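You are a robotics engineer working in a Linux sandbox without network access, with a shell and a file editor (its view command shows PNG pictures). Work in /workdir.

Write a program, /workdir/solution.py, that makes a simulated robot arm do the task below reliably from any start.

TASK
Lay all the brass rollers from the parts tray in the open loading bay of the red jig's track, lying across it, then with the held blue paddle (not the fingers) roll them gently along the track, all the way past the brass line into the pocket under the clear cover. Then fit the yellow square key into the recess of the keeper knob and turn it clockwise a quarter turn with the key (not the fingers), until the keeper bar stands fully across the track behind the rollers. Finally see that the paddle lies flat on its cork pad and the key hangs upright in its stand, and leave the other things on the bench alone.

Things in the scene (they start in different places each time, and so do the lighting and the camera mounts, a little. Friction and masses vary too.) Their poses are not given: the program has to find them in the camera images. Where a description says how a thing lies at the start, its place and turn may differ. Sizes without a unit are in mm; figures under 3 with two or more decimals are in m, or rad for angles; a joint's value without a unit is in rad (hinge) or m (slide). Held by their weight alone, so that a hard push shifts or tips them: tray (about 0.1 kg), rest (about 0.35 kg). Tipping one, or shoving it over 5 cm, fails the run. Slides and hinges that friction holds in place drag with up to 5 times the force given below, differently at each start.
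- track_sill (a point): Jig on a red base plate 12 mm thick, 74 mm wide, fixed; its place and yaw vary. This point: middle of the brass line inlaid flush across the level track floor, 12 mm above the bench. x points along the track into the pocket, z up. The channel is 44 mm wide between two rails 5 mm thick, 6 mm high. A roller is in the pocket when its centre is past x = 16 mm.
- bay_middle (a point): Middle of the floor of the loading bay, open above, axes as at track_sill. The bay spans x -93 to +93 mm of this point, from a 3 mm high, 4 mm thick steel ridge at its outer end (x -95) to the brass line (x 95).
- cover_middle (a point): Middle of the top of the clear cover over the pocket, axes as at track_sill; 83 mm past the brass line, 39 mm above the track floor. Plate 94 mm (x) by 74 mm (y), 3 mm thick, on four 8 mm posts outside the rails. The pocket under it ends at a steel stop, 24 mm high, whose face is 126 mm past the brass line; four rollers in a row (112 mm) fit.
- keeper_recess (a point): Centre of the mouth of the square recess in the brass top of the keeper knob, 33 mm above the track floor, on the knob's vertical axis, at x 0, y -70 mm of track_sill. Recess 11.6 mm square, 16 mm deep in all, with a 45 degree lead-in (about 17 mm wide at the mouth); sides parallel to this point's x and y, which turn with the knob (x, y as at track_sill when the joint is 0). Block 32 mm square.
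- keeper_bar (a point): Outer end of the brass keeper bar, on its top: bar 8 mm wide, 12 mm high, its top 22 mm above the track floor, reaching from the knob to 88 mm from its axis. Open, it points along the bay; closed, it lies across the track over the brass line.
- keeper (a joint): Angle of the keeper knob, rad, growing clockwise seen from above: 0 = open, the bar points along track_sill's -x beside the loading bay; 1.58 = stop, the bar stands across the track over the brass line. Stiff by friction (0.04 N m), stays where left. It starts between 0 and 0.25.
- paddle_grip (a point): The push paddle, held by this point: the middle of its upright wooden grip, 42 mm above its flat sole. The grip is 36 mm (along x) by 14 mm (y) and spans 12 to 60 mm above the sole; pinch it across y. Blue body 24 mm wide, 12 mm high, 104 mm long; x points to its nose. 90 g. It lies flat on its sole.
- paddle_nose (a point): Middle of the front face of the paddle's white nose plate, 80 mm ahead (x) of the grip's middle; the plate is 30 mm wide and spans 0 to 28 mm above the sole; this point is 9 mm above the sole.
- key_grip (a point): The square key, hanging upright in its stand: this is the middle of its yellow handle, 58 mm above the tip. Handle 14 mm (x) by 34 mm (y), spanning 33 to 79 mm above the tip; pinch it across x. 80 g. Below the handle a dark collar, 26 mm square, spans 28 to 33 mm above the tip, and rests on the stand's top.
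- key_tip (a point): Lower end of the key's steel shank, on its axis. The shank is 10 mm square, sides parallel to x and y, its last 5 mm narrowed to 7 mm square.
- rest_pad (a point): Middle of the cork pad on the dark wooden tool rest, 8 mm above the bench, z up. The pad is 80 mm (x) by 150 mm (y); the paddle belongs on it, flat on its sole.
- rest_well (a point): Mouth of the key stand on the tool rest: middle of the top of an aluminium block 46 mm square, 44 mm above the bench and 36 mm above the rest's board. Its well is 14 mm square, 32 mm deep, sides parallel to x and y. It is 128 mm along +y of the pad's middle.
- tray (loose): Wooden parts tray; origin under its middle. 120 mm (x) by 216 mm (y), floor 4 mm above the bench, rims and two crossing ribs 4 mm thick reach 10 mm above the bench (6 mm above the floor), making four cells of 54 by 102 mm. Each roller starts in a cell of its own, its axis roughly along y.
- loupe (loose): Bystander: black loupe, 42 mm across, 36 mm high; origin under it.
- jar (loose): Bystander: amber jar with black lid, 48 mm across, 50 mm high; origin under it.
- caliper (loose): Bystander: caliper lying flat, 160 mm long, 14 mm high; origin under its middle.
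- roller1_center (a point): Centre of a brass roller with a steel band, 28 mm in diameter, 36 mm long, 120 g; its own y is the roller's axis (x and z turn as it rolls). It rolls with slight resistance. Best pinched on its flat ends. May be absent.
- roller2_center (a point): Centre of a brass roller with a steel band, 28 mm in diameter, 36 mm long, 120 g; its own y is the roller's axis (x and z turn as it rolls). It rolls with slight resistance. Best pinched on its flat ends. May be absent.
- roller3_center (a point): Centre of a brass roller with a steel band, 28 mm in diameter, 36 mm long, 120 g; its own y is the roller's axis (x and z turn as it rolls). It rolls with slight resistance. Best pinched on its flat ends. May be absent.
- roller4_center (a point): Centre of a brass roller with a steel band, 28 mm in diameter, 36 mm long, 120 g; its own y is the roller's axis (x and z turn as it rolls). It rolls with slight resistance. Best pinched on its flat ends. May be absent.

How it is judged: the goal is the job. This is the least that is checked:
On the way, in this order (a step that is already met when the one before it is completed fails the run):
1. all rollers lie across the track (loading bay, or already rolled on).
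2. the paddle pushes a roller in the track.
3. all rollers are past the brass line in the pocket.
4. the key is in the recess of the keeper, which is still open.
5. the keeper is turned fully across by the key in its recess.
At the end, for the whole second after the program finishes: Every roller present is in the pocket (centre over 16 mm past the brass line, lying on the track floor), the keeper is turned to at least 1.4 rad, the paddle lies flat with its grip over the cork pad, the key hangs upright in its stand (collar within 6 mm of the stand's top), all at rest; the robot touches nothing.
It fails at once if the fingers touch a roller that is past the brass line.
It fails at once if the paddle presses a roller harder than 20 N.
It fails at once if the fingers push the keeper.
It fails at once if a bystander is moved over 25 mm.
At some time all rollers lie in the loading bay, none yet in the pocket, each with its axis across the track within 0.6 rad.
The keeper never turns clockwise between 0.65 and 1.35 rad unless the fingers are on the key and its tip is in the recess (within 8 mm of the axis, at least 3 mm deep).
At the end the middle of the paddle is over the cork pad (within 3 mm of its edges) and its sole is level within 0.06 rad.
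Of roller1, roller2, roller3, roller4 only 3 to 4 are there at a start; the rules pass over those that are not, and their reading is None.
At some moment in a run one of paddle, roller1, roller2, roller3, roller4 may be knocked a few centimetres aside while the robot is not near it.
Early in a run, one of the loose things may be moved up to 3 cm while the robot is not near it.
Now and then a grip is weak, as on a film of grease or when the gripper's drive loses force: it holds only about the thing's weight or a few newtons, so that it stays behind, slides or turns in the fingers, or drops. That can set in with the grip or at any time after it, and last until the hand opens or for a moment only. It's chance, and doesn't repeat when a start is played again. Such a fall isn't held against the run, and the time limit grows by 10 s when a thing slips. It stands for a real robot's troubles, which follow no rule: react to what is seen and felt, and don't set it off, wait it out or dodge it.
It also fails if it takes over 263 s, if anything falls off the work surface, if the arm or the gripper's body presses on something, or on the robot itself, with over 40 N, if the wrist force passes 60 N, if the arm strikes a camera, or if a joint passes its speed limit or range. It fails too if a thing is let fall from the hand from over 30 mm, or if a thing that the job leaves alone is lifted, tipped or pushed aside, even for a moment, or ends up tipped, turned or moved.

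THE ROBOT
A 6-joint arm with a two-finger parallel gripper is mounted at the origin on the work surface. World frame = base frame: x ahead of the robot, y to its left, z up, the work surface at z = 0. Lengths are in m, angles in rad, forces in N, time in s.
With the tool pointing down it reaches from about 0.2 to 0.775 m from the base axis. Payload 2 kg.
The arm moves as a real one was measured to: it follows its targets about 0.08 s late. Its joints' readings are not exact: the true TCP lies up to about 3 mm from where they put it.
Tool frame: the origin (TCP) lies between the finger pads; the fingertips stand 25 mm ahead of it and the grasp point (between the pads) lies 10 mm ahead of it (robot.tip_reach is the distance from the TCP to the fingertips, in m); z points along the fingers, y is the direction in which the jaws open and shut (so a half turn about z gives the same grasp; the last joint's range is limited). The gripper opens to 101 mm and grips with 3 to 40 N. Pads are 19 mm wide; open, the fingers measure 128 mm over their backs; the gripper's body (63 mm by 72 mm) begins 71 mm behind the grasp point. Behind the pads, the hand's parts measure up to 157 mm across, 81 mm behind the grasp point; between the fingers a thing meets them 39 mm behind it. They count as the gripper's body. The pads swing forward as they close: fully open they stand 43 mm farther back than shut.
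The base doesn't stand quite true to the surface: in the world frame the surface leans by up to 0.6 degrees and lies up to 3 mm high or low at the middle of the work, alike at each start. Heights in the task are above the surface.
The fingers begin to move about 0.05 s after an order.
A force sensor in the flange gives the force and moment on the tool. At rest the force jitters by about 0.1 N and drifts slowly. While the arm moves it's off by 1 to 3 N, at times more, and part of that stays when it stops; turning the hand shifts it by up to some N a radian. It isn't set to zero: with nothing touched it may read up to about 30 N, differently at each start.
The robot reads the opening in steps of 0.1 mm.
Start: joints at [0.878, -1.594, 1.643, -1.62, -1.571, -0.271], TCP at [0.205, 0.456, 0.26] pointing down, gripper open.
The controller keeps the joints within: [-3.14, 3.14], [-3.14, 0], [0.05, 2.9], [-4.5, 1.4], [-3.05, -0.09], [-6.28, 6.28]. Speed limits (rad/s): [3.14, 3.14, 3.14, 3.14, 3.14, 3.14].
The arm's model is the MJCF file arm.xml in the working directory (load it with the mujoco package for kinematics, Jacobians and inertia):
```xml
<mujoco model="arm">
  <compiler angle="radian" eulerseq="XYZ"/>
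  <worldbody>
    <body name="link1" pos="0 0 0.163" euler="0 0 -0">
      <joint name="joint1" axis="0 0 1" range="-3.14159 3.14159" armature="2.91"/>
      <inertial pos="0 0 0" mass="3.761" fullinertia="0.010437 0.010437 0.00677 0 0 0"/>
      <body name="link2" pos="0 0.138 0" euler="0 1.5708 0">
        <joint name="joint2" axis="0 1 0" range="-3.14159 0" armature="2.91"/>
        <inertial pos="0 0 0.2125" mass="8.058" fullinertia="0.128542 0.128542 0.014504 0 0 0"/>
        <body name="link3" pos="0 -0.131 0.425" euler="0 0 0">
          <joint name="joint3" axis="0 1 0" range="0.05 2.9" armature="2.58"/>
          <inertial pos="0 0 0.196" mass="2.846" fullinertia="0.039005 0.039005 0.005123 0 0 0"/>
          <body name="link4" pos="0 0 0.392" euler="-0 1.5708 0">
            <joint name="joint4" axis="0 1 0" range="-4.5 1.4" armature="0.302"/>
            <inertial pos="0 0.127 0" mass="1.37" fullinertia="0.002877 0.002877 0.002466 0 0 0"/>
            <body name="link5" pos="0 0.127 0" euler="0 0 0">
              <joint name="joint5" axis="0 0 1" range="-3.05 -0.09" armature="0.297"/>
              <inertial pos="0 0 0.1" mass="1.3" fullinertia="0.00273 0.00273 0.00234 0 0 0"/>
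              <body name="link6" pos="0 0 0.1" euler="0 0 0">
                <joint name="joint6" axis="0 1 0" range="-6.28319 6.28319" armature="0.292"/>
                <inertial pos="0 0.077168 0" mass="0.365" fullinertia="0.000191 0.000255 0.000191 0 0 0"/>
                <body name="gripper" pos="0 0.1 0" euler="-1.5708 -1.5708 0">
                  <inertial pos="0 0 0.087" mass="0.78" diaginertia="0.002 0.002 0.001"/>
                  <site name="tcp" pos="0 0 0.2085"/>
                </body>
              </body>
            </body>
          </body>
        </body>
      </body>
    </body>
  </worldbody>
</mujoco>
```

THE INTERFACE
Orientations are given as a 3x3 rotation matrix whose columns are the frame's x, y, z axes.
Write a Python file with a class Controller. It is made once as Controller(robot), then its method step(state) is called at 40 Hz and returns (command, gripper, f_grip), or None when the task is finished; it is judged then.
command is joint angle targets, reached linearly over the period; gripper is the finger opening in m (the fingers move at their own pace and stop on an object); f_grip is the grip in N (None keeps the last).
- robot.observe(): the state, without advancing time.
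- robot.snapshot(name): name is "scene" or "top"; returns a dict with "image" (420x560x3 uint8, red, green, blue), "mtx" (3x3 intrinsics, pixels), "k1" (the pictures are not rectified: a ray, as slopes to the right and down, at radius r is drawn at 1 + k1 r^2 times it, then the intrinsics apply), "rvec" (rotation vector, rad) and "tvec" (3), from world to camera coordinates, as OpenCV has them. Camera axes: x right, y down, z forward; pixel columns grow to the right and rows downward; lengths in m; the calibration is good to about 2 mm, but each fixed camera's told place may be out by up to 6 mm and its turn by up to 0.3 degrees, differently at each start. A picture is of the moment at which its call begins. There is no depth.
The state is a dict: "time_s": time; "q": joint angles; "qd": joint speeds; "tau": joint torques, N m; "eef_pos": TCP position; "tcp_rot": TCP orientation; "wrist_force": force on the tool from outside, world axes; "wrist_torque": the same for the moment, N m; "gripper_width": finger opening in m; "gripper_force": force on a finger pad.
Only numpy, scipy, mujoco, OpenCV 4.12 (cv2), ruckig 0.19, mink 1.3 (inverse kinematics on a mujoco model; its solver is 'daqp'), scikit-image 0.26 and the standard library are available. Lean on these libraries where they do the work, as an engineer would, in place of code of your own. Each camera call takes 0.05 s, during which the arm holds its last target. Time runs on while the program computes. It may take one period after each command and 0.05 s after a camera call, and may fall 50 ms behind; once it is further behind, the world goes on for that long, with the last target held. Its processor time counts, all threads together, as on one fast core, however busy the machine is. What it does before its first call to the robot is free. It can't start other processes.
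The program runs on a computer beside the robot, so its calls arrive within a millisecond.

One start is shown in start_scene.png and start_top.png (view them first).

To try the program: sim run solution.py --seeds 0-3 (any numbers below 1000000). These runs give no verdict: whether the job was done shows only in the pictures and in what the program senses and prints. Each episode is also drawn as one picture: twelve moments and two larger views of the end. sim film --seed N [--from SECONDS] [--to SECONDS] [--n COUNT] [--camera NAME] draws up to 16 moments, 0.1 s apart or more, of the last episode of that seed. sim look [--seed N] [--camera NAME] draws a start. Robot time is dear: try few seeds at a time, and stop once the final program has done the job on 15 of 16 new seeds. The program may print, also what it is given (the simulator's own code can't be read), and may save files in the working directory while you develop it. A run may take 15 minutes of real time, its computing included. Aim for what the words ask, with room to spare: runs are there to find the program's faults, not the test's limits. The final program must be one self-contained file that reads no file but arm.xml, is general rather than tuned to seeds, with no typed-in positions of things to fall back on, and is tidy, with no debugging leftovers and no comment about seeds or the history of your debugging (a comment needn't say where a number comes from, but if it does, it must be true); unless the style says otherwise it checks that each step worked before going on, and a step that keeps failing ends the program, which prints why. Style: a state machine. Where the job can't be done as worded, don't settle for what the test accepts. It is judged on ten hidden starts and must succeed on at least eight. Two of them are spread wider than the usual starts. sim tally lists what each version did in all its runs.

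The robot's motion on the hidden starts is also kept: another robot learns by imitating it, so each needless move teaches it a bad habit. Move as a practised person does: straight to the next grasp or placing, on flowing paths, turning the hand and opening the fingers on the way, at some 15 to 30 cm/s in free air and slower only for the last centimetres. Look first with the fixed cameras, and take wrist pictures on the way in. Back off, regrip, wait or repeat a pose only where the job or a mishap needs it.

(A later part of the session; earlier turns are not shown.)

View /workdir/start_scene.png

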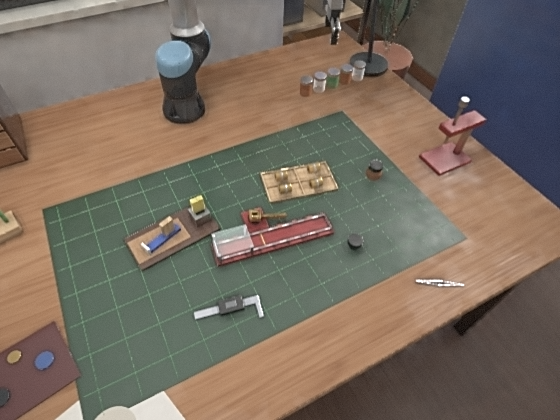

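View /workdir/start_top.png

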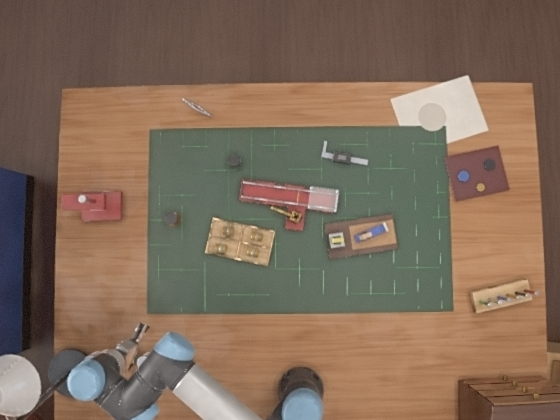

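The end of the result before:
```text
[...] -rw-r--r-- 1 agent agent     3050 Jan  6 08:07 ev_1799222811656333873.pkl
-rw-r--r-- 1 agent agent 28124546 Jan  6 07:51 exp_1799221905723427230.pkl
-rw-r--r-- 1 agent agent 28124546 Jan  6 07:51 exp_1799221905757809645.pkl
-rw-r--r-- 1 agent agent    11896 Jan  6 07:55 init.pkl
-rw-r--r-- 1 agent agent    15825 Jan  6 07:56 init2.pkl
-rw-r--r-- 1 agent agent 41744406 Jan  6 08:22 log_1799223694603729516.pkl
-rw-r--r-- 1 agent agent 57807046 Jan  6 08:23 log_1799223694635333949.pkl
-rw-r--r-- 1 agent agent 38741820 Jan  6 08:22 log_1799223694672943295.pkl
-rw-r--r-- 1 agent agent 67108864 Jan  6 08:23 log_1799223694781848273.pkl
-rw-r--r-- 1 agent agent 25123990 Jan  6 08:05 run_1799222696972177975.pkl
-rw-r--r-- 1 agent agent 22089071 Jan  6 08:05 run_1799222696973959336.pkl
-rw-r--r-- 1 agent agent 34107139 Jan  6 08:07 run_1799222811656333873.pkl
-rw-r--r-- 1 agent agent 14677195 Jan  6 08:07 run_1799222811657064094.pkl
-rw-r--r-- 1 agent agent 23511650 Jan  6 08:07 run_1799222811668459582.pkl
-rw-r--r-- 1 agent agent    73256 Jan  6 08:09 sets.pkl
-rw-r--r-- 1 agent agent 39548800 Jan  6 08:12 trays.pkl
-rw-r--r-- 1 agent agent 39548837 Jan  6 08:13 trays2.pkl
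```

```bash
cd /workdir && python - <<'E'
import re
s=open('dev/logger.py').read()
s=s.replace("def _put(s,k,v): _pk.dump((k,v),s._f); s._f.flush()","""def _put(s,k,v):
        if s._f.tell()>5e7: s._part+=1; s._f=open('data/log_%d.pkl.%d'%(s._id,s._part),'wb')
        _pk.dump((k,v),s._f); s._f.flush()""").replace("s._n=0;","s._n=0; s._part=0;")
open('dev/logger.py','w').write(s)
s=open('dev/util2.py').read()
s=s.replace("log_*'","log_*.pkl'").replace("""h=open(f,'rb')
    while True:
        try:k,v=pickle.load(h)
        except Exception:break
        R[k].append(v)""","""
    for g in [f]+sorted(glob.glob(f+'.*')):
      h=open(g,'rb')
      while True:
        try:k,v=pickle.load(h)
        except Exception:break
        R[k].append(v)""")
open('dev/util2.py','w').write(s)
E
rm data/exp_* data/run_*; df -h . | tail -1
dev/py - <<'E'
from util2 import *
R=read(1799223694781848273);print(R['say'])
E
dev/py dev/looks.py 1799223694781848273 0 14
```

View /tmp/a.png

```text
/dev/vda        252G  2.7G   79G   4% /
[(16.8, 'pick_roller: the fingers closed to 35 mm, not on the roller'), (32.2917, 'pick_roller: the fingers closed to 35 mm, not on the roller'), (36.75, 'pick_roller: the fingers closed to 27 mm, not on the roller'), (43.1583, 'the roller touched down 24 mm early'), (50.9, 'the paddle has moved in the fingers'), (57.725, 'the paddle has moved in the fingers'), (63.5, 'push: the grip on the paddle gave way'), (65.85, 'the paddle has moved in the fingers'), (72.65, 'the paddle has moved in the fingers'), (79.5, 'the paddle has moved in the fingers'), (86.3, 'the paddle has moved in the fingers')]
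0 0.0 first_look keeper 0.02 [] [(396.0, -235.0, 18.0, -0.19), (453.0, -124.0, 18.0, -0.14), (453.0, -238.0, 18.0, 0.08)]
1 4.3 first_approach keeper 0.02 [] [(396.0, -244.0, 18.0, -0.19), (453.0, -247.0, 18.0, 0.08)]
2 5.5 pick_roller keeper 0.02 [] [(395.0, -244.0, 18.0, -0.19), (452.0, -247.0, 18.0, 0.08)]
3 8.1 lay_roller keeper 0.02 [(-45, 0, 0.0)] [(396.0, -244.0, 18.0, -0.19)]
4 10.9 pick_roller keeper 0.02 [(-45, 0, 1.57)] [(396.0, -244.0, 18.0, -0.19)]
5 13.8 lay_roller keeper 0.02 [(-79, 0, 0.0)] [(396.0, -244.0, 18.0, -0.19)]
```

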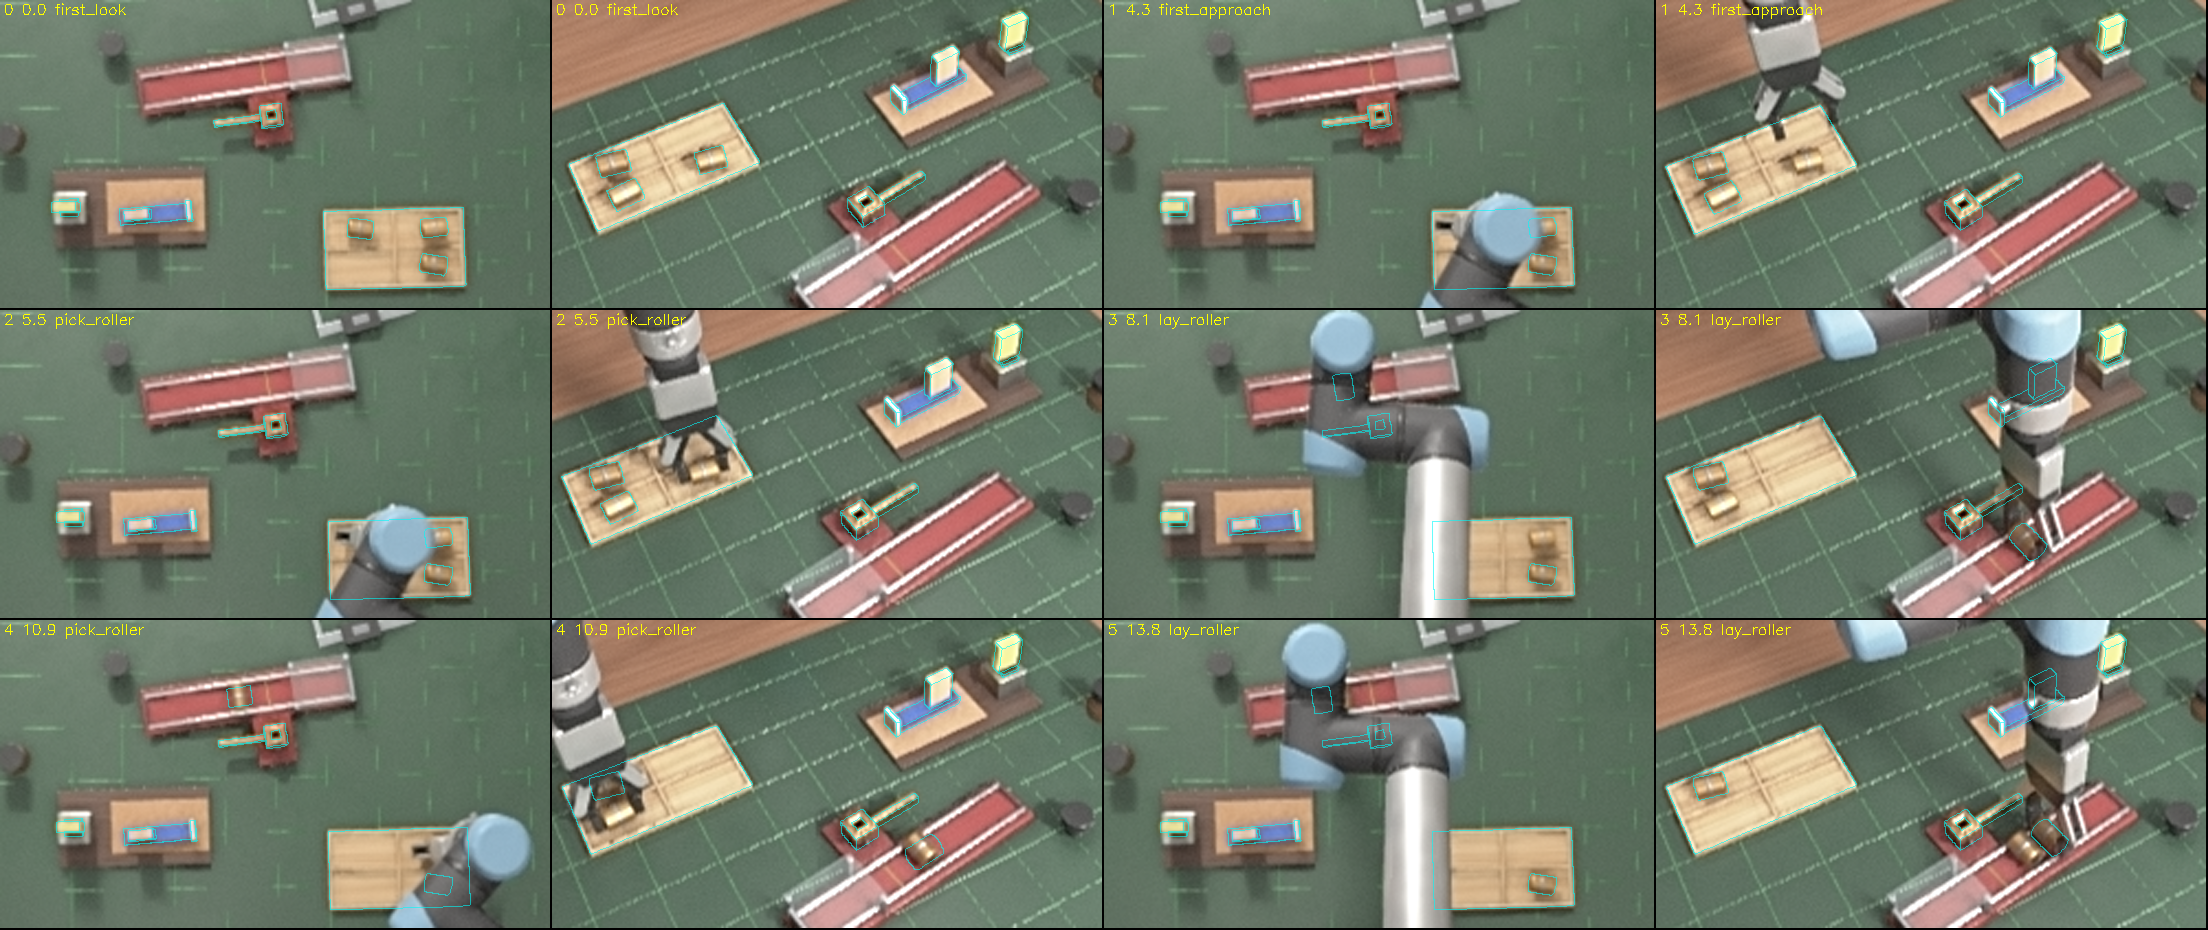

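```bash
cd /workdir && cat dev/t15.py; dev/py - <<'E'
from util2 import *
for f in logs():
    R=read(f);print(f)
    for i,L in enumerate(R['look']):
        if i==0: continue
        S=scene_at(R,i,False)
        t=time.process_time()
        if S.read_track() and S.track: print(i,'%.1f'%L['t'],L['cur'],[(round(T[0,3]*1e3),round(T[1,3]*1e3),round(float(heading(T)),2)) for T in S.track],'%.2f'%(time.process_time()-t))
E
```

```text
from util2 import *
for f in logs():
    R=read(f);print(f)
    for i,L in enumerate(R['look']):
        S=scene_at(R,i,False) if i else None;t=time.time()
        if i and S.read_track(): print(i,[(round(T[0,3]*1e3),round(T[1,3]*1e3),round(float(heading(T)),2)) for T in S.track],(S.track_places('scene')*1e3).round() if S.track_places('scene') is not None else None,round(time.time()-t,2))
/workdir/data/log_1799223694603729516.pkl
4 10.4 pick_roller [(-46, 0, 0.01)] 0.01
6 15.6 pick_roller [(-77, 0, -0.03), (-49, 0, 0.0)] 0.03
8 21.3 pick_roller [(-107, 0, 0.01), (-79, 0, -0.05), (-51, 0, 0.02)] 0.06
14 36.2 pick_paddle [(-145, 0, 0.01), (-117, -1, -0.02), (-89, 1, 0.01), (-27, 0, 0.01)] 0.05
15 36.5 pick_paddle [(-145, 0, 0.0), (-117, -1, -0.02), (-89, 1, 0.01), (-27, 0, 0.01)] 0.05
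20 48.1 pick_paddle [(-150, -1, 0.02), (-119, -3, 0.01), (-91, 1, -0.01), (-26, 0, -0.0)] 0.06
22 55.8 return_paddle [(-21, 1, -0.02), (10, 0, 0.0), (61, 0, 0.0), (112, 0, 0.0)] 0.02
23 56.9 return_paddle [(-33, 1, 0.01), (8, 0, 0.0), (62, 0, 0.0), (112, 0, 0.0)] 0.03
25 62.6 survey [(-33, 0, -0.02), (8, 0, 0.0), (61, 0, 0.0), (112, 0, 0.0)] 0.02
26 65.1 pick_roller [(-33, 1, -0.01), (8, 0, 0.0), (62, 0, 0.0), (112, 0, 0.0)] 0.02
27 67.6 survey [(-33, 1, -0.02), (8, 0, 0.0), (61, 0, 0.0), (112, 0, 0.0)] 0.02
/workdir/data/log_1799223694635333949.pkl
4 10.4 pick_roller [(-45, -1, -0.01)] 0.02
10 23.6 pick_roller [(-78, -1, 0.0), (-40, 0, 0.06)] 0.03
16 38.4 pick_paddle [(-174, 0, -0.04), (-146, -1, -0.02), (-118, -4, 0.02)] 0.03
18 44.1 return_paddle [(-72, 0, -0.01), (-44, 0, 0.02), (-16, -4, -0.03)] 0.06
19 45.1 return_paddle [(-72, 0, 0.0), (-44, 0, 0.0), (-16, -4, -0.04)] 0.06
20 46.9 pick_paddle [(-72, 0, -0.01), (-44, 0, 0.02), (-16, -4, -0.04)] 0.06
23 51.9 return_paddle [(-72, 0, -0.03), (-44, 0, 0.01), (-16, -4, -0.04)] 0.06
24 52.9 return_paddle [(-72, 0, -0.02), (-44, 0, 0.01), (-16, -4, -0.04)] 0.06
25 54.5 pick_paddle [(-72, 0, -0.02), (-44, 0, 0.01), (-16, -4, -0.04)] 0.06
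28 59.6 return_paddle [(-72, 0, -0.03), (-44, 0, 0.01), (-16, -4, -0.03)] 0.06
29 60.5 return_paddle [(-72, 0, -0.02), (-44, 0, 0.01), (-16, -4, -0.03)] 0.06
30 62.1 pick_paddle [(-72, 0, 0.01), (-44, 0, -0.01), (-16, -4, -0.02)] 0.05
32 68.9 return_paddle [(56, 0, 0.0), (84, 0, 0.0), (112, 0, 0.0)] 0.00
33 69.9 return_paddle [(56, 0, 0.0), (84, 0, 0.0), (112, 0, 0.0)] 0.00
34 71.8 pick_key [(56, 0, 0.0), (84, 0, 0.0), (112, 0, 0.0)] 0.00
37 82.6 return_key [(56, 0, 0.0), (84, 0, 0.0), (112, 0, 0.0)] 0.00
38 83.5 final_check [(56, 0, 0.0), (84, 0, 0.0), (112, 0, 0.0)] 0.00
/workdir/data/log_1799223694672943295.pkl
4 10.6 pick_roller [(-43, 0, -0.01)] 0.02
10 24.3 pick_roller [(-105, 1, 0.02), (-77, 0, -0.02)] 0.03
12 30.3 pick_roller [(-136, 0, -0.01), (-108, 1, 0.04), (-80, 0, -0.03)] 0.05
14 35.3 pick_paddle [(-135, 0, -0.01), (-107, 1, 0.03), (-79, 0, -0.02), (-51, 0, -0.04)] 0.06
16 42.5 return_paddle [(28, 0, 0.0), (56, 0, 0.0), (84, 0, 0.0), (112, 0, 0.0)] 0.00
17 43.5 return_paddle [(28, 0, 0.0), (56, 0, 0.0), (84, 0, 0.0), (112, 0, 0.0)] 0.00
18 45.5 pick_key [(28, 0, 0.0), (56, 0, 0.0), (84, 0, 0.0), (112, 0, 0.0)] 0.00
20 51.3 return_key [(28, 0, 0.0), (56, 0, 0.0), (84, 0, 0.0), (112, 0, 0.0)] 0.00
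21 52.8 survey [(28, 0, 0.0), (56, 0, 0.0), (84, 0, 0.0), (112, 0, 0.0)] 0.00
22 54.7 pick_key [(28, 0, 0.0), (56, 0, 0.0), (84, 0, 0.0), (112, 0, 0.0)] 0.00
24 60.6 return_key [(28, 0, 0.0), (56, 0, 0.0), (84, 0, 0.0), (112, 0, 0.0)] 0.00
25 62.0 survey [(28, 0, 0.0), (56, 0, 0.0), (84, 0, 0.0), (112, 0, 0.0)] 0.00
/workdir/data/log_1799223694781848273.pkl
4 10.9 pick_roller [(-45, 0, 1.56)] 0.02
10 26.3 pick_roller [(-82, 0, -1.48), (-31, 0, 1.57)] 0.03
19 47.1 survey [(-172, -2, -0.01), (-144, -2, -0.01), (-7, -1, 1.56)] 0.04
20 49.4 pick_paddle [(-172, -2, -0.01), (-144, -2, -0.02), (-7, -1, 1.56)] 0.04
22 53.7 return_paddle [(-172, -2, -0.01), (-144, -2, -0.01), (-7, -1, 1.55)] 0.04
23 54.6 return_paddle [(-172, -2, -0.01), (-144, -2, -0.02), (-7, -1, 1.55)] 0.04
24 56.2 pick_paddle [(-172, -2, -0.01), (-144, -2, -0.01), (-7, -1, 1.56)] 0.04
26 60.5 return_paddle [(-172, -2, -0.01), (-144, -2, -0.01), (-7, -1, 1.56)] 0.04
27 61.5 return_paddle [(-172, -2, -0.01), (-144, -2, -0.01), (-7, -1, 1.55)] 0.04
28 63.1 pick_paddle [(-172, -2, -0.01), (-144, -2, -0.01), (-7, -1, 1.56)] 0.04
29 64.4 regrip [(-172, -2, -0.01), (-144, -2, -0.02), (-7, -1, 1.56)] 0.04
31 68.7 return_paddle [(-172, -2, -0.01), (-144, -2, -0.02), (-7, -1, 1.57)] 0.04
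32 69.5 return_paddle [(-172, -2, -0.01), (-144, -2, -0.02), (-7, -1, 1.56)] 0.04
33 71.2 pick_paddle [(-172, -2, -0.01), (-144, -2, -0.01), (-7, -1, 1.56)] 0.04
35 75.5 return_paddle [(-172, -2, -0.01), (-144, -2, -0.02), (-7, -1, 1.56)] 0.04
36 76.4 return_paddle [(-172, -2, -0.01), (-144, -2, -0.01), (-7, -1, 1.57)] 0.04
37 78.0 pick_paddle [(-172, -2, -0.01), (-144, -2, -0.01), (-7, -1, 1.56)] 0.04
39 82.3 return_paddle [(-172, -2, -0.0), (-144, -2, -0.02), (-7, -1, 1.56)] 0.04
40 83.2 return_paddle [(-172, -2, -0.01), (-144, -2, -0.01), (-7, -1, 1.57)] 0.04
41 84.8 pick_paddle [(-172, -2, -0.01), (-144, -2, -0.02), (-7, -1, 1.56)] 0.04
43 89.1 return_paddle [(-172, -2, -0.01), (-144, -2, -0.02), (-7, -1, 1.56)] 0.04
44 90.0 return_paddle [(-172, -2, -0.01), (-144, -2, -0.01), (-7, -1, 1.56)] 0.04
```

```bash
cd /workdir && cat > dev/t16.py <<'E'
from util2 import *
PL=Shape(drum(14,18,BRASS,0),plain=True)
for f in logs():
    R=read(f);print(f);last=None
    for i,L in enumerate(R['look']):
        if i==0: continue
        S=scene_at(R,i,False)
        pl=S.track_places('top')
        if pl is None or not len(pl) or (last is not None and len(last)==len(pl) and np.abs(last-pl).max()<.003): continue
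        last=pl
        for x in pl:
            if x>0: continue
            nb=[(PL,S.jig@pose(u,0,RADIUS)) for u in pl if 0<abs(u-x)<.045]
            out=[]
            for n,v in S.views.items():
                if not v.shows(apply(S.jig,(x,0,.014)),.02): continue
                for ch in ((CHROMA,),(LUMA,CHROMA)):
                    e=[]
                    for yaw in np.arange(4)*np.pi/4:
                        it=[(PL,S.jig@pose(x,0,RADIUS,yaw))]+nb
                        big=[(Shape(box(-70,70,-25,25,0,28,RED)),S.jig@pose(x))]
                        c=Comparison(v,it,0,lambda v:v.free,ch);c.match(it);e.append(c.explained)
                    out.append((np.array(e[1:])-e[0])/1000)
            print(i,round(x*1e3),*np.round(out,0))
E
dev/py dev/t16.py
```

```text
/workdir/data/log_1799223694603729516.pkl
4 -46 [-50. -64. -50.] [-166. -272. -196.] [-117. -156. -113.] [-451. -555. -331.]
6 -77 [-25. -35. -26.] [-64. -77. -69.] [-118. -180. -103.] [-313. -357. -104.]
6 -49 [-25. -36. -21.] [ -93. -197.  -79.] [ -91. -152. -111.] [-513. -703. -524.]
8 -107 [-22. -24. -25.] [-48. -11. -78.] [ -91. -158. -114.] [-125. -112.   22.]
8 -79 [-13. -44. -15.] [  2. -78. -11.] [-157. -275. -141.] [-482. -664. -281.]
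8 -51 [-18. -26. -15.] [ -93. -155.  -42.] [ -77. -129.  -99.] [-358. -568. -490.]
14 -145 [-39. -57. -37.] [-114. -160. -111.] [-116. -196. -124.] [-230. -327. -194.]
14 -117 [-23. -58. -22.] [ -61. -198.  -59.] [-176. -315. -189.] [-462. -638. -319.]
14 -89 [-19. -41. -21.] [ -47. -197. -111.] [-121. -185.  -97.] [-561. -735. -391.]
14 -27 [-25. -38. -24.] [-115. -233. -141.] [-78. -92. -68.] [-378. -473. -309.]
20 -150 [-34. -45. -34.] [-112. -136. -114.] [ -82. -140.  -95.] [-165. -229.  -53.]
20 -119 [-23. -55. -21.] [ -37. -202.  -50.] [-164. -270. -170.] [-419. -598. -380.]
20 -91 [-21. -34. -19.] [ -82. -191. -101.] [-103. -171. -102.] [-513. -737. -479.]
20 -26 [-24. -35. -25.] [-112. -211. -151.] [-75. -85. -62.] [-371. -437. -278.]
22 -21 [-33. -49. -38.] [ -84. -138. -125.] [-52. -36. -36.] [-111.  -27.   14.]
23 -33 [-38. -50. -42.] [-229. -407. -305.] [-109. -128. -108.] [-634. -718. -509.]
/workdir/data/log_1799223694635333949.pkl
4 -45 [-62. -72. -62.] [-138. -198. -126.] [-108. -148.  -94.] [-283. -384. -179.]
10 -78 [-41. -43. -37.] [-149. -191. -127.] [-105. -150. -128.] [-239. -327. -134.]
10 -40 [-36. -46. -41.] [-151. -276. -197.] [ -87. -102.  -69.] [-397. -455. -197.]
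16 -174 [-25. -41. -23.] [ -98. -176.  -69.] [-103. -194. -107.] [-225. -297.  -41.]
16 -146 [-14. -50. -15.] [  -5. -138.   14.] [-124. -240. -121.] [-230. -388. -162.]
16 -118 [-17. -29. -22.] [ -58. -163.  -44.] [ -74. -114.  -65.] [-241. -325. -158.]
18 -72 [-38. -38. -35.] [-81. -77. -98.] [-113. -179. -118.] [-217. -204.  -94.]
18 -44 [-20. -45. -26.] [ -9. -45. -61.] [-136. -223. -103.] [-385. -483. -167.]
18 -16 [-32. -46. -35.] [-77. -94. -59.] [-55. -69. -46.] [-295. -339.  -66.]
/workdir/data/log_1799223694672943295.pkl
4 -43 [-48. -57. -46.] [-179. -268. -187.] [ -82. -104.  -75.] [-386. -407. -161.]
10 -105 [-42. -68. -41.] [-120. -229. -158.] [ -63. -131.  -94.] [-381. -462. -193.]
10 -77 [-30. -58. -32.] [ -64. -164.  -83.] [ -66. -103.  -63.] [-380. -394. -132.]
12 -136 [-28. -42. -28.] [ -85. -116. -105.] [-39. -84. -54.] [ -93. -121.   62.]
12 -108 [-29. -76. -26.] [ -66. -208.  -71.] [ -65. -146.  -96.] [-422. -597. -279.]
12 -80 [-26. -50. -30.] [-101. -175.  -75.] [-59. -89. -62.] [-326. -412. -233.]
14 -135 [-23. -32. -23.] [-72. -75. -85.] [-31. -65. -38.] [ 17.   2. 126.]
14 -107 [-27. -73. -25.] [ -61. -193.  -72.] [ -63. -138.  -89.] [-435. -575. -235.]
14 -79 [-29. -78. -31.] [ -33. -131.  -28.] [ -69. -151. -102.] [-425. -556. -227.]
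14 -51 [-24. -38. -20.] [-111. -151.  -64.] [-55. -70. -42.] [-335. -449. -272.]
/workdir/data/log_1799223694781848273.pkl
4 -45 [-23. -15. -21.] [-40.   6. -30.] [-72. -97. -77.] [-263. -290.  -67.]
10 -82 [-13. -14. -15.] [-40.  10. -11.] [-69. -96. -77.] [-270. -327. -103.]
10 -31 [-12.  -8.  -9.] [-25.  -1. -11.] [-34. -37. -55.] [-236. -243.  -52.]
19 -172 [-12. -38. -15.] [-27. -92. -30.] [-104. -215. -119.] [-233. -451. -151.]
19 -144 [-24. -42. -22.] [-43. -86. -35.] [ -85. -139.  -73.] [-274. -439. -191.]
19 -7 [-20. -21. -21.] [-29.  -6. -20.] [-59. -66. -64.] [-199. -218.  -53.]
```

```bash
cd /workdir && dev/py - <<'E'
from util2 import *
R=read(1799223694672943295);print(R['say'])
S=scene_at(R,25,True)
C=Controller(None);C.scene=S;st,h,o,w=R['tick'][-1];C.q=st['q'];C.target=h
print(S.key,S.key_seats(),h)
print(S.paddle)
try: print(C.plan_grasp(THE_KEY,S.key.copy()))
except Exception as e: print(e)
E
```

```text
[(16.25, 'pick_roller: the fingers closed to 39 mm, not on the roller'), (42.5167, 'the paddle has moved in the fingers'), (47.6667, 'a roller has come back out of the pocket'), (56.8333, 'a roller has come back out of the pocket'), (62.0083, "stopped: the fingers can't get at the key")]
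[[-0.99 -0.15  0.    0.51]
 [ 0.15 -0.99  0.    0.27]
 [ 0.    0.    1.    0.07]
 [ 0.    0.    0.    1.  ]] (array([[ 0.99,  0.15,  0.  ,  0.51],
       [-0.15,  0.99,  0.  ,  0.27],
       [ 0.  ,  0.  ,  1.  ,  0.07],
       [ 0.  ,  0.  ,  0.  ,  1.  ]]), array([[-0.23,  0.97,  0.  ,  0.59],
       [-0.97, -0.23,  0.  , -0.  ],
       [ 0.  ,  0.  ,  1.  ,  0.09],
       [ 0.  ,  0.  ,  0.  ,  1.  ]])) [0.36 0.24 0.15 4.56 0.  ]
[[-0.15  0.99  0.    0.49]
 [-0.99 -0.15  0.    0.16]
 [ 0.    0.    1.    0.05]
 [ 0.    0.    0.    1.  ]]
the fingers can't get at the key
```

```bash
cd /workdir && dev/py - <<'E'
from util2 import *
for i in (1799223694635333949,1799223694603729516):
  R=read(i);print(R['say']);print([(round(L['t'],1),L['cur']) for L in R['look']])
E
sim film --seed 3 --from 29 --to 36.5 --n 16 --camera scene
```

```text
[(15.9417, 'pick_roller: the fingers closed to 35 mm, not on the roller'), (29.4, 'pick_roller: the fingers closed to 41 mm, not on the roller'), (40.1667, 'the paddle has moved in the fingers'), (44.0917, 'the paddle has moved in the fingers'), (48.5, 'the paddle has moved in the fingers'), (49.5, 'push: the paddle came down on something'), (56.15, 'the paddle has moved in the fingers'), (57.15, 'push: the paddle came down on something'), (83.525, 'done: 3 rollers are in the pocket, the keeper is closed and the tools are back')]
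[(0.0, 'first_look'), (4.3, 'first_approach'), (5.5, 'pick_roller'), (7.8, 'lay_roller'), (10.4, 'pick_roller'), (13.0, 'lay_roller'), (15.5, 'pick_roller'), (17.6, 'survey'), (19.5, 'pick_roller'), (21.1, 'lay_roller'), (23.6, 'pick_roller'), (26.4, 'lay_roller'), (28.9, 'pick_roller'), (31.1, 'survey'), (34.2, 'pick_roller'), (36.0, 'lay_roller'), (38.4, 'pick_paddle'), (40.2, 'push'), (44.1, 'return_paddle'), (45.1, 'return_paddle'), (46.9, 'pick_paddle'), (48.5, 'push'), (50.4, 'recover'), (51.9, 'return_paddle'), (52.9, 'return_paddle'), (54.5, 'pick_paddle'), (56.1, 'push'), (58.1, 'recover'), (59.6, 'return_paddle'), (60.5, 'return_paddle'), (62.1, 'pick_paddle'), (63.8, 'push'), (68.9, 'return_paddle'), (69.9, 'return_paddle'), (71.8, 'pick_key'), (74.0, 'insert_key'), (78.7, 'turn_key'), (82.6, 'return_key'), (83.5, 'final_check')]
[(27.4167, 'pick_roller: the fingers closed to 42 mm, not on the roller'), (40.4167, 'pick_roller: the fingers closed to 41 mm, not on the roller'), (55.825, 'the paddle has moved in the fingers'), (60.825, 'pick_roller: the fingers closed to 35 mm, not on the roller'), (65.85, 'pick_roller: the fingers closed to 0 mm, not on the roller'), (67.625, "stopped: pick_roller doesn't get the job any further")]
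[(0.0, 'first_look'), (4.4, 'first_approach'), (5.6, 'pick_roller'), (8.0, 'lay_roller'), (10.4, 'pick_roller'), (12.9, 'lay_roller'), (15.6, 'pick_roller'), (18.4, 'lay_roller'), (21.3, 'pick_roller'), (24.3, 'lay_roller'), (27.0, 'pick_roller'), (29.1, 'survey'), (32.0, 'pick_roller'), (33.7, 'lay_roller'), (36.2, 'pick_paddle'), (36.5, 'pick_paddle'), (40.0, 'pick_roller'), (42.2, 'survey'), (44.1, 'pick_roller'), (45.8, 'lay_roller'), (48.1, 'pick_paddle'), (49.8, 'push'), (55.8, 'return_paddle'), (56.9, 'return_paddle'), (60.4, 'pick_roller'), (62.6, 'survey'), (65.1, 'pick_roller'), (67.6, 'survey')]
picture: /workdir/pics/part_2_3.png
```

```bash
cd /workdir && sim film --seed 2 --from 51 --to 57 --n 16 --camera scene; dev/py - <<'E'
from util2 import *
R=read(1799223694603729516);trace(R,50,55,4)
E
```

```text
picture: /workdir/pics/part_3_2.png
50.00 push [676.96 235.13 110.51] [-1.69  0.  ] [-0.03  0.    2.72] [0. 0. 0. 0. 0. 0.] 13.2 30.3
50.10 push [676.96 235.13 100.62] [-1.69  0.  ] [0.12 0.03 9.01] [ 0.31 -0.87  0.34  0.02 -0.    0.  ] 13.2 30.3
50.20 push [676.96 235.13  90.11] [-1.69  0.  ] [0.06 0.03 9.85] [ 0.38 -0.83  0.05  0.01  0.01  0.01] 13.2 30.3
50.30 push [676.96 235.13  80.79] [-1.69  0.  ] [-0.08 -0.    8.58] [ 0.15  0.07  0.17  0.01  0.   -0.01] 13.2 30.3
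50.40 push [676.96 235.13  74.81] [-1.69  0.  ] [-0.17 -0.02  5.48] [-0.09 -0.42 -0.82  0.01  0.01  0.01] 13.2 30.3
50.50 push [676.96 235.13  70.18] [-1.69  0.  ] [-0.15 -0.03  4.09] [-0.    0.15 -0.68  0.01 -0.   -0.  ] 13.2 30.3
50.60 push [676.96 235.13  68.63] [-1.69  0.  ] [-0.13 -0.02  1.35] [ 0.6  -0.18 -1.1   0.   -0.01  0.01] 13.2 30.3
50.70 push [676.95 235.06  68.63] [-1.69  0.  ] [-0.17  0.05 -0.2 ] [ 0.39 -0.49 -0.67  0.01  0.01  0.02] 13.2 30.3
50.80 push [676.61 232.29  68.63] [-1.69  0.  ] [ 0.21  2.58 -0.18] [ 0.38  0.43 -0.33  0.07 -0.01  0.  ] 13.2 30.3
50.90 push [675.8  225.68  68.63] [-1.69  0.  ] [ 0.57  6.06 -0.22] [ 0.52  0.97 -0.28  0.09 -0.01  0.  ] 13.2 30.3
51.00 push [674.95 218.73  68.63] [-1.69  0.  ] [ 0.7   6.59 -0.16] [0.01 0.6  0.34 0.02 0.01 0.  ] 13.2 30.4
51.10 push [674.09 211.79  68.63] [-1.69  0.  ] [ 0.73  6.61 -0.13] [ 0.41  1.41 -0.58  0.49  0.05 -0.03] 13.2 30.4
51.20 push [673.24 204.84  68.63] [-1.69  0.  ] [ 0.72  6.53 -0.13] [-0.23  0.12 -1.33 -0.01 -0.01  0.  ] 13.2 30.4
51.30 push [672.39 197.89  68.63] [-1.69  0.  ] [ 0.73  6.5  -0.13] [-0.29 -0.   -0.6   0.01 -0.01  0.  ] 13.2 30.4
51.40 push [671.53 190.94  68.63] [-1.69  0.  ] [ 0.73  6.52 -0.13] [ 0.27 -0.79 -0.36  0.08  0.    0.  ] 13.2 30.4
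51.50 push [670.68 184.    68.63] [-1.69  0.  ] [ 0.73  6.52 -0.12] [-0.64 -0.14 -0.79  0.03 -0.01  0.  ] 13.2 30.4
51.60 push [669.83 177.05  68.63] [-1.69  0.  ] [ 0.74  6.64 -0.11] [-0.58  1.19 -0.52  0.39 -0.06 -0.  ] 13.2 30.3
51.70 push [668.98 170.1   68.63] [-1.69  0.  ] [ 0.73  6.52 -0.12] [-0.2  -0.43  0.25  0.   -0.01  0.  ] 13.2 30.4
51.80 push [668.12 163.15  68.63] [-1.69  0.  ] [ 0.73  6.51 -0.12] [ 0.1   0.87 -0.69  0.   -0.01 -0.  ] 13.2 30.4
51.90 push [667.27 156.2   68.63] [-1.69  0.  ] [ 0.73  6.54 -0.12] [-0.03  0.97  0.21  0.03 -0.   -0.01] 13.2 30.4
52.00 push [666.42 149.26  68.63] [-1.69  0.  ] [ 0.73  6.53 -0.12] [ 0.18  0.99 -0.14  0.05 -0.01  0.  ] 13.2 30.4
52.10 push [665.56 142.31  68.63] [-1.69  0.  ] [ 0.73  6.52 -0.13] [ 1.22 -0.01 -0.17  0.04 -0.   -0.01] 13.2 30.4
52.20 push [664.71 135.36  68.63] [-1.69  0.  ] [ 0.73  6.52 -0.12] [0.32 0.84 0.35 0.04 0.   0.  ] 13.2 30.4
52.30 push [663.86 128.41  68.63] [-1.69  0.  ] [ 0.73  6.53 -0.13] [-0.43  0.18 -0.62  0.04 -0.    0.  ] 13.2 30.4
52.40 push [663.   121.47  68.63] [-1.69  0.  ] [ 0.72  6.53 -0.12] [-0.52  0.46 -0.72  0.05 -0.   -0.01] 13.2 30.4
52.50 push [662.15 114.52  68.63] [-1.69  0.  ] [ 0.72  6.53 -0.13] [ 0.07  0.2  -0.05  0.05  0.   -0.  ] 13.2 30.4
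52.60 push [661.3  107.57  68.63] [-1.69  0.  ] [ 0.73  6.53 -0.11] [-0.39  0.42  0.08  0.05 -0.01 -0.  ] 13.2 30.4
52.70 push [660.44 100.62  68.63] [-1.69  0.  ] [ 0.73  6.53 -0.11] [-0.66 -0.7  -0.27  0.05 -0.    0.01] 13.2 30.4
52.80 push [659.59  93.67  68.63] [-1.69  0.  ] [ 0.73  6.53 -0.12] [-0.53 -0.05 -0.39  0.05 -0.01 -0.  ] 13.2 30.4
52.90 push [658.74  86.73  68.63] [-1.69  0.  ] [ 0.72  6.53 -0.12] [ 0.14  0.13 -0.41  0.05 -0.01 -0.01] 13.2 30.4
53.00 push [657.88  79.78  68.63] [-1.69  0.  ] [ 0.76  6.53 -0.08] [ 1.5   0.11  0.23  0.05  0.   -0.01] 13.2 30.4
53.10 push [657.03  72.83  68.63] [-1.69  0.  ] [ 0.73  6.53 -0.12] [ 0.45  0.5  -0.74  0.04 -0.01 -0.01] 13.2 30.4
53.20 push [656.19  65.96  68.63] [-1.69  0.  ] [ 0.72  6.45 -0.12] [-0.17 -0.   -0.42  0.04 -0.02  0.  ] 13.2 30.4
53.30 push [655.65  61.54  68.63] [-1.69  0.  ] [ 0.44  4.19 -0.13] [-0.8  -0.65 -0.   -0.06  0.01  0.  ] 13.2 30.4
53.40 push [655.39  59.49  68.63] [-1.69  0.  ] [ 0.19  2.02 -0.12] [ 0.5  -0.08 -0.6  -0.04 -0.   -0.  ] 13.2 30.4
53.50 push [655.15  57.5   68.63] [-1.69  0.  ] [ 0.16  1.83 -0.11] [ 0.35  0.03 -1.64  0.   -0.01 -0.01] 13.2 30.4
53.60 push [654.91  55.52  68.63] [-1.69  0.  ] [ 0.16  1.86 -0.12] [-0.02  0.58 -0.85  0.   -0.01 -0.  ] 13.2 30.4
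53.70 push [654.66  53.53  68.63] [-1.69  0.  ] [ 0.15  1.87 -0.12] [0.03 0.09 0.01 0.01 0.   0.  ] 13.2 30.4
53.80 push [654.42  51.59  68.63] [-1.69  0.  ] [ 0.16  1.83 -0.11] [ 0.79  0.95 -0.36  0.    0.01 -0.  ] 13.2 30.4
53.90 push [654.3   50.58  68.63] [-1.69  0.  ] [ 0.04  0.97 -0.12] [ 0.22  0.01 -0.21 -0.01  0.    0.01] 13.2 30.4
54.00 push [654.29  50.52  68.63] [-1.69 -0.  ] [-0.07  0.1  -0.13] [ 0.14 -0.25 -0.16 -0.02  0.01 -0.  ] 13.2 30.4
54.10 return_paddle [654.49  52.12  68.8 ] [-1.69  0.  ] [-0.26 -1.44 -0.29] [-0.03 -0.14 -0.12 -0.02  0.02  0.  ] 13.2 30.4
54.20 return_paddle [655.    56.29  71.75] [-1.69  0.  ] [-0.59 -3.75 -2.87] [-0.18 -0.66 -0.69 -0.05  0.    0.01] 13.2 30.4
54.30 return_paddle [655.35  59.16  78.87] [-1.69  0.  ] [-0.55 -2.75 -6.85] [-0.1  -0.83 -1.24  0.04 -0.01  0.01] 13.2 30.4
54.40 return_paddle [655.49  60.46  94.53] [-1.69  0.  ] [ -0.44  -1.2  -14.85] [ 0.57 -0.9  -1.25  0.04 -0.01  0.01] 13.2 30.4
54.50 return_paddle [651.06  63.51 105.88] [-1.69  0.  ] [  4.09  -2.91 -11.74] [ 0.2  -0.2  -0.29 -0.04 -0.17  0.  ] 13.2 30.4
54.60 return_paddle [636.16  73.77 115.31] [-1.69  0.  ] [13.55 -9.48 -9.1 ] [ 1.27 -1.07 -0.85 -0.15 -0.25  0.01] 13.2 30.4
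54.70 return_paddle [613.63  89.29 120.37] [-1.69  0.  ] [ 20.86 -14.47  -5.04] [ 1.79 -1.22  0.55 -0.1  -0.16  0.01] 13.2 30.4
54.80 return_paddle [588.14 106.85 122.06] [-1.69  0.  ] [ 24.03 -16.51  -1.77] [ 0.46  0.53 -0.14 -0.   -0.02 -0.  ] 13.2 30.3
54.90 return_paddle [565.51 122.44 122.13] [-1.69  0.  ] [ 21.   -14.36  -0.2 ] [-1.66  0.74  0.16  0.25  0.29 -0.  ] 13.2 30.3
55.00 return_paddle [541.63 138.89 122.13] [-1.69  0.  ] [ 22.12 -15.13   0.04] [ 1.35 -0.62 -0.44 -0.02 -0.05  0.01] 13.2 30.3
```

View /workdir/pics/part_3_2.png

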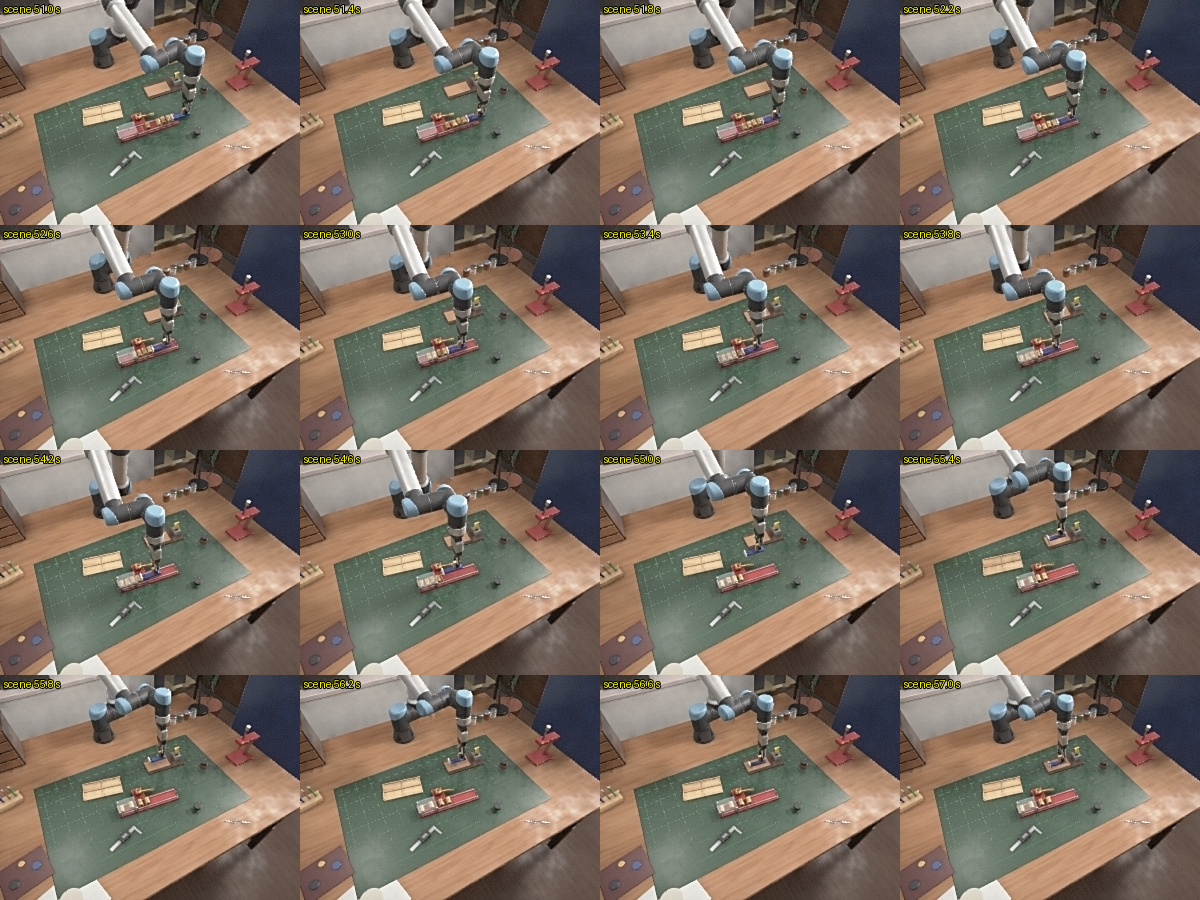

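```bash
cd /workdir && python - <<'E'
def sub(f,*pairs):
    s=open(f).read()
    for a,b in zip(pairs[::2],pairs[1::2]):
        assert s.count(a)==1,(s.count(a),a)
        s=s.replace(a,b)
    open(f,'w').write(s)
sub('src/1_base.py',
"""ROLLER = Shape(drum(14, 18, BRASS, 0), drum(14.1, 3, STEEL, 1, ends=False))
""","""ROLLER = Shape(drum(14, 18, BRASS, 0), drum(14.1, 3, STEEL, 1, ends=False))
PLAIN_ROLLER = Shape(drum(14, 18, BRASS, 0), plain=True)
""",
"def fit_flat(views, shape, T, blurs, context=()):","def fit_flat(views, shape, T, blurs, context=(), channels=(LUMA, CHROMA)):",
"[(shape, nudged(T, *p)), *context], steps, blurs)","[(shape, nudged(T, *p)), *context], steps, blurs, channels=channels)",
"""def fit_flat(""",'''def explained_by(views, items, channels):
    """How much of the pictures' contrast a drawing explains as it stands."""
    comparisons = [Comparison(view, items, 0, lambda v: v.free, channels) for view in views]
    for comparison in comparisons:
        comparison.match(items)
    return sum(c.explained for c in comparisons)


def fit_flat(''')
s=open('src/2_scene.py').read()
a=s.index("        top, places = self.views[\"top\"], self.track_places(\"top\")");b=s.index("    def crooked(self)")
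s=s[:a]+'''        places = self.track_places("top")
        if places is None:
            return False
        self.track = [pose(x, 0, RADIUS) for x in places]
        for k, x in enumerate(places[places < 0]):
            # Highlights can pass for the steel band, so only the outline's colour counts here.
            views = self.showing(self.jig, [(x, 0, RADIUS)], 0.02) or [self.views["top"]]
            others = [(PLAIN_ROLLER, self.jig @ T) for T in self.track if 0 < abs(T[0, 3] - x) < 0.045]
            T = max((self.jig @ pose(x, 0, RADIUS, yaw) for yaw in np.arange(4) * np.pi / 4),
                    key=lambda T: explained_by(views, [(PLAIN_ROLLER, T), *others], (CHROMA,)))
            T = inverse(self.jig) @ fit_flat(views, PLAIN_ROLLER, T, FROM_CLOSE[:2], others, (CHROMA,))[0]
            self.track[k] = pose(x, T[1, 3], RADIUS, wrap(heading(T), np.pi))
        return True

'''+s[b:]
open('src/2_scene.py','w').write(s)
E
dev/py - <<'E'
from util2 import *
for f in logs():
    R=read(f);print(f);last=None
    for i,L in enumerate(R['look']):
        if i==0: continue
        S=scene_at(R,i,False)
        t=time.process_time()
        if S.read_track() and S.track:
            k=[round(T[0,3]*1e3/4) for T in S.track]
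            if k!=last: print(i,'%.1f'%L['t'],L['cur'],[(round(T[0,3]*1e3),round(T[1,3]*1e3),round(float(heading(T)),2)) for T in S.track],'%.2f'%(time.process_time()-t))
            last=k
q=np.array([0.878, -1.594, 1.643, -1.62, -1.571, -0.271])
print(hand_values(ARM.hand(q),0),hand_values(ARM.hand(q+[0,0,0,0,0,.5]),0),hand_values(ARM.hand(q+[.5,0,0,0,0,0]),0))
E
```

```text
/workdir/data/log_1799223694603729516.pkl
4 10.4 pick_roller [(-46, -2, -0.02)] 0.01
6 15.6 pick_roller [(-77, -3, -0.04), (-49, -3, 0.06)] 0.02
8 21.3 pick_roller [(-107, -3, 0.09), (-79, -3, -0.19), (-51, -3, -0.03)] 0.04
14 36.2 pick_paddle [(-145, -2, 0.01), (-117, -3, -0.13), (-89, -2, -0.04), (-27, -2, -0.06)] 0.04
20 48.1 pick_paddle [(-150, -3, 0.05), (-119, -4, -0.05), (-91, -2, -0.02), (-26, -2, -0.07)] 0.05
22 55.8 return_paddle [(-21, -1, -0.0), (10, 0, 0.0), (61, 0, 0.0), (112, 0, 0.0)] 0.01
23 56.9 return_paddle [(-33, -1, -0.05), (8, 0, 0.0), (62, 0, 0.0), (112, 0, 0.0)] 0.01
25 62.6 survey [(-33, -1, -0.06), (8, 0, 0.0), (61, 0, 0.0), (112, 0, 0.0)] 0.01
26 65.1 pick_roller [(-33, -1, -0.06), (8, 0, 0.0), (62, 0, 0.0), (112, 0, 0.0)] 0.01
27 67.6 survey [(-33, -1, -0.06), (8, 0, 0.0), (61, 0, 0.0), (112, 0, 0.0)] 0.01
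/workdir/data/log_1799223694635333949.pkl
4 10.4 pick_roller [(-45, -3, -0.04)] 0.01
10 23.6 pick_roller [(-78, -3, -0.01), (-40, -2, 0.0)] 0.02
16 38.4 pick_paddle [(-174, -3, -0.0), (-146, -3, -0.09), (-118, -5, 0.02)] 0.03
18 44.1 return_paddle [(-72, -3, -0.03), (-44, -4, -0.06), (-16, -3, 0.16)] 0.03
32 68.9 return_paddle [(56, 0, 0.0), (84, 0, 0.0), (112, 0, 0.0)] 0.00
/workdir/data/log_1799223694672943295.pkl
4 10.6 pick_roller [(-43, -1, -0.07)] 0.01
10 24.3 pick_roller [(-105, -1, 0.09), (-77, -2, -0.05)] 0.02
12 30.3 pick_roller [(-136, -2, 0.04), (-108, -1, 0.02), (-80, -2, -0.07)] 0.03
14 35.3 pick_paddle [(-135, -2, 0.03), (-107, -1, 0.14), (-79, -2, 0.19), (-51, -2, -0.05)] 0.05
16 42.5 return_paddle [(28, 0, 0.0), (56, 0, 0.0), (84, 0, 0.0), (112, 0, 0.0)] 0.00
/workdir/data/log_1799223694781848273.pkl
4 10.9 pick_roller [(-45, -4, -0.1)] 0.01
10 26.3 pick_roller [(-82, -4, -0.02), (-31, -3, -0.09)] 0.02
19 47.1 survey [(-172, -6, 0.06), (-144, -6, -0.04), (-7, -3, -0.03)] 0.03
[ 0.2   0.45  0.26  1.15 -0.  ] [ 0.2   0.45  0.26  0.65 -0.01] [-0.04  0.5   0.26  1.65  0.  ]
```

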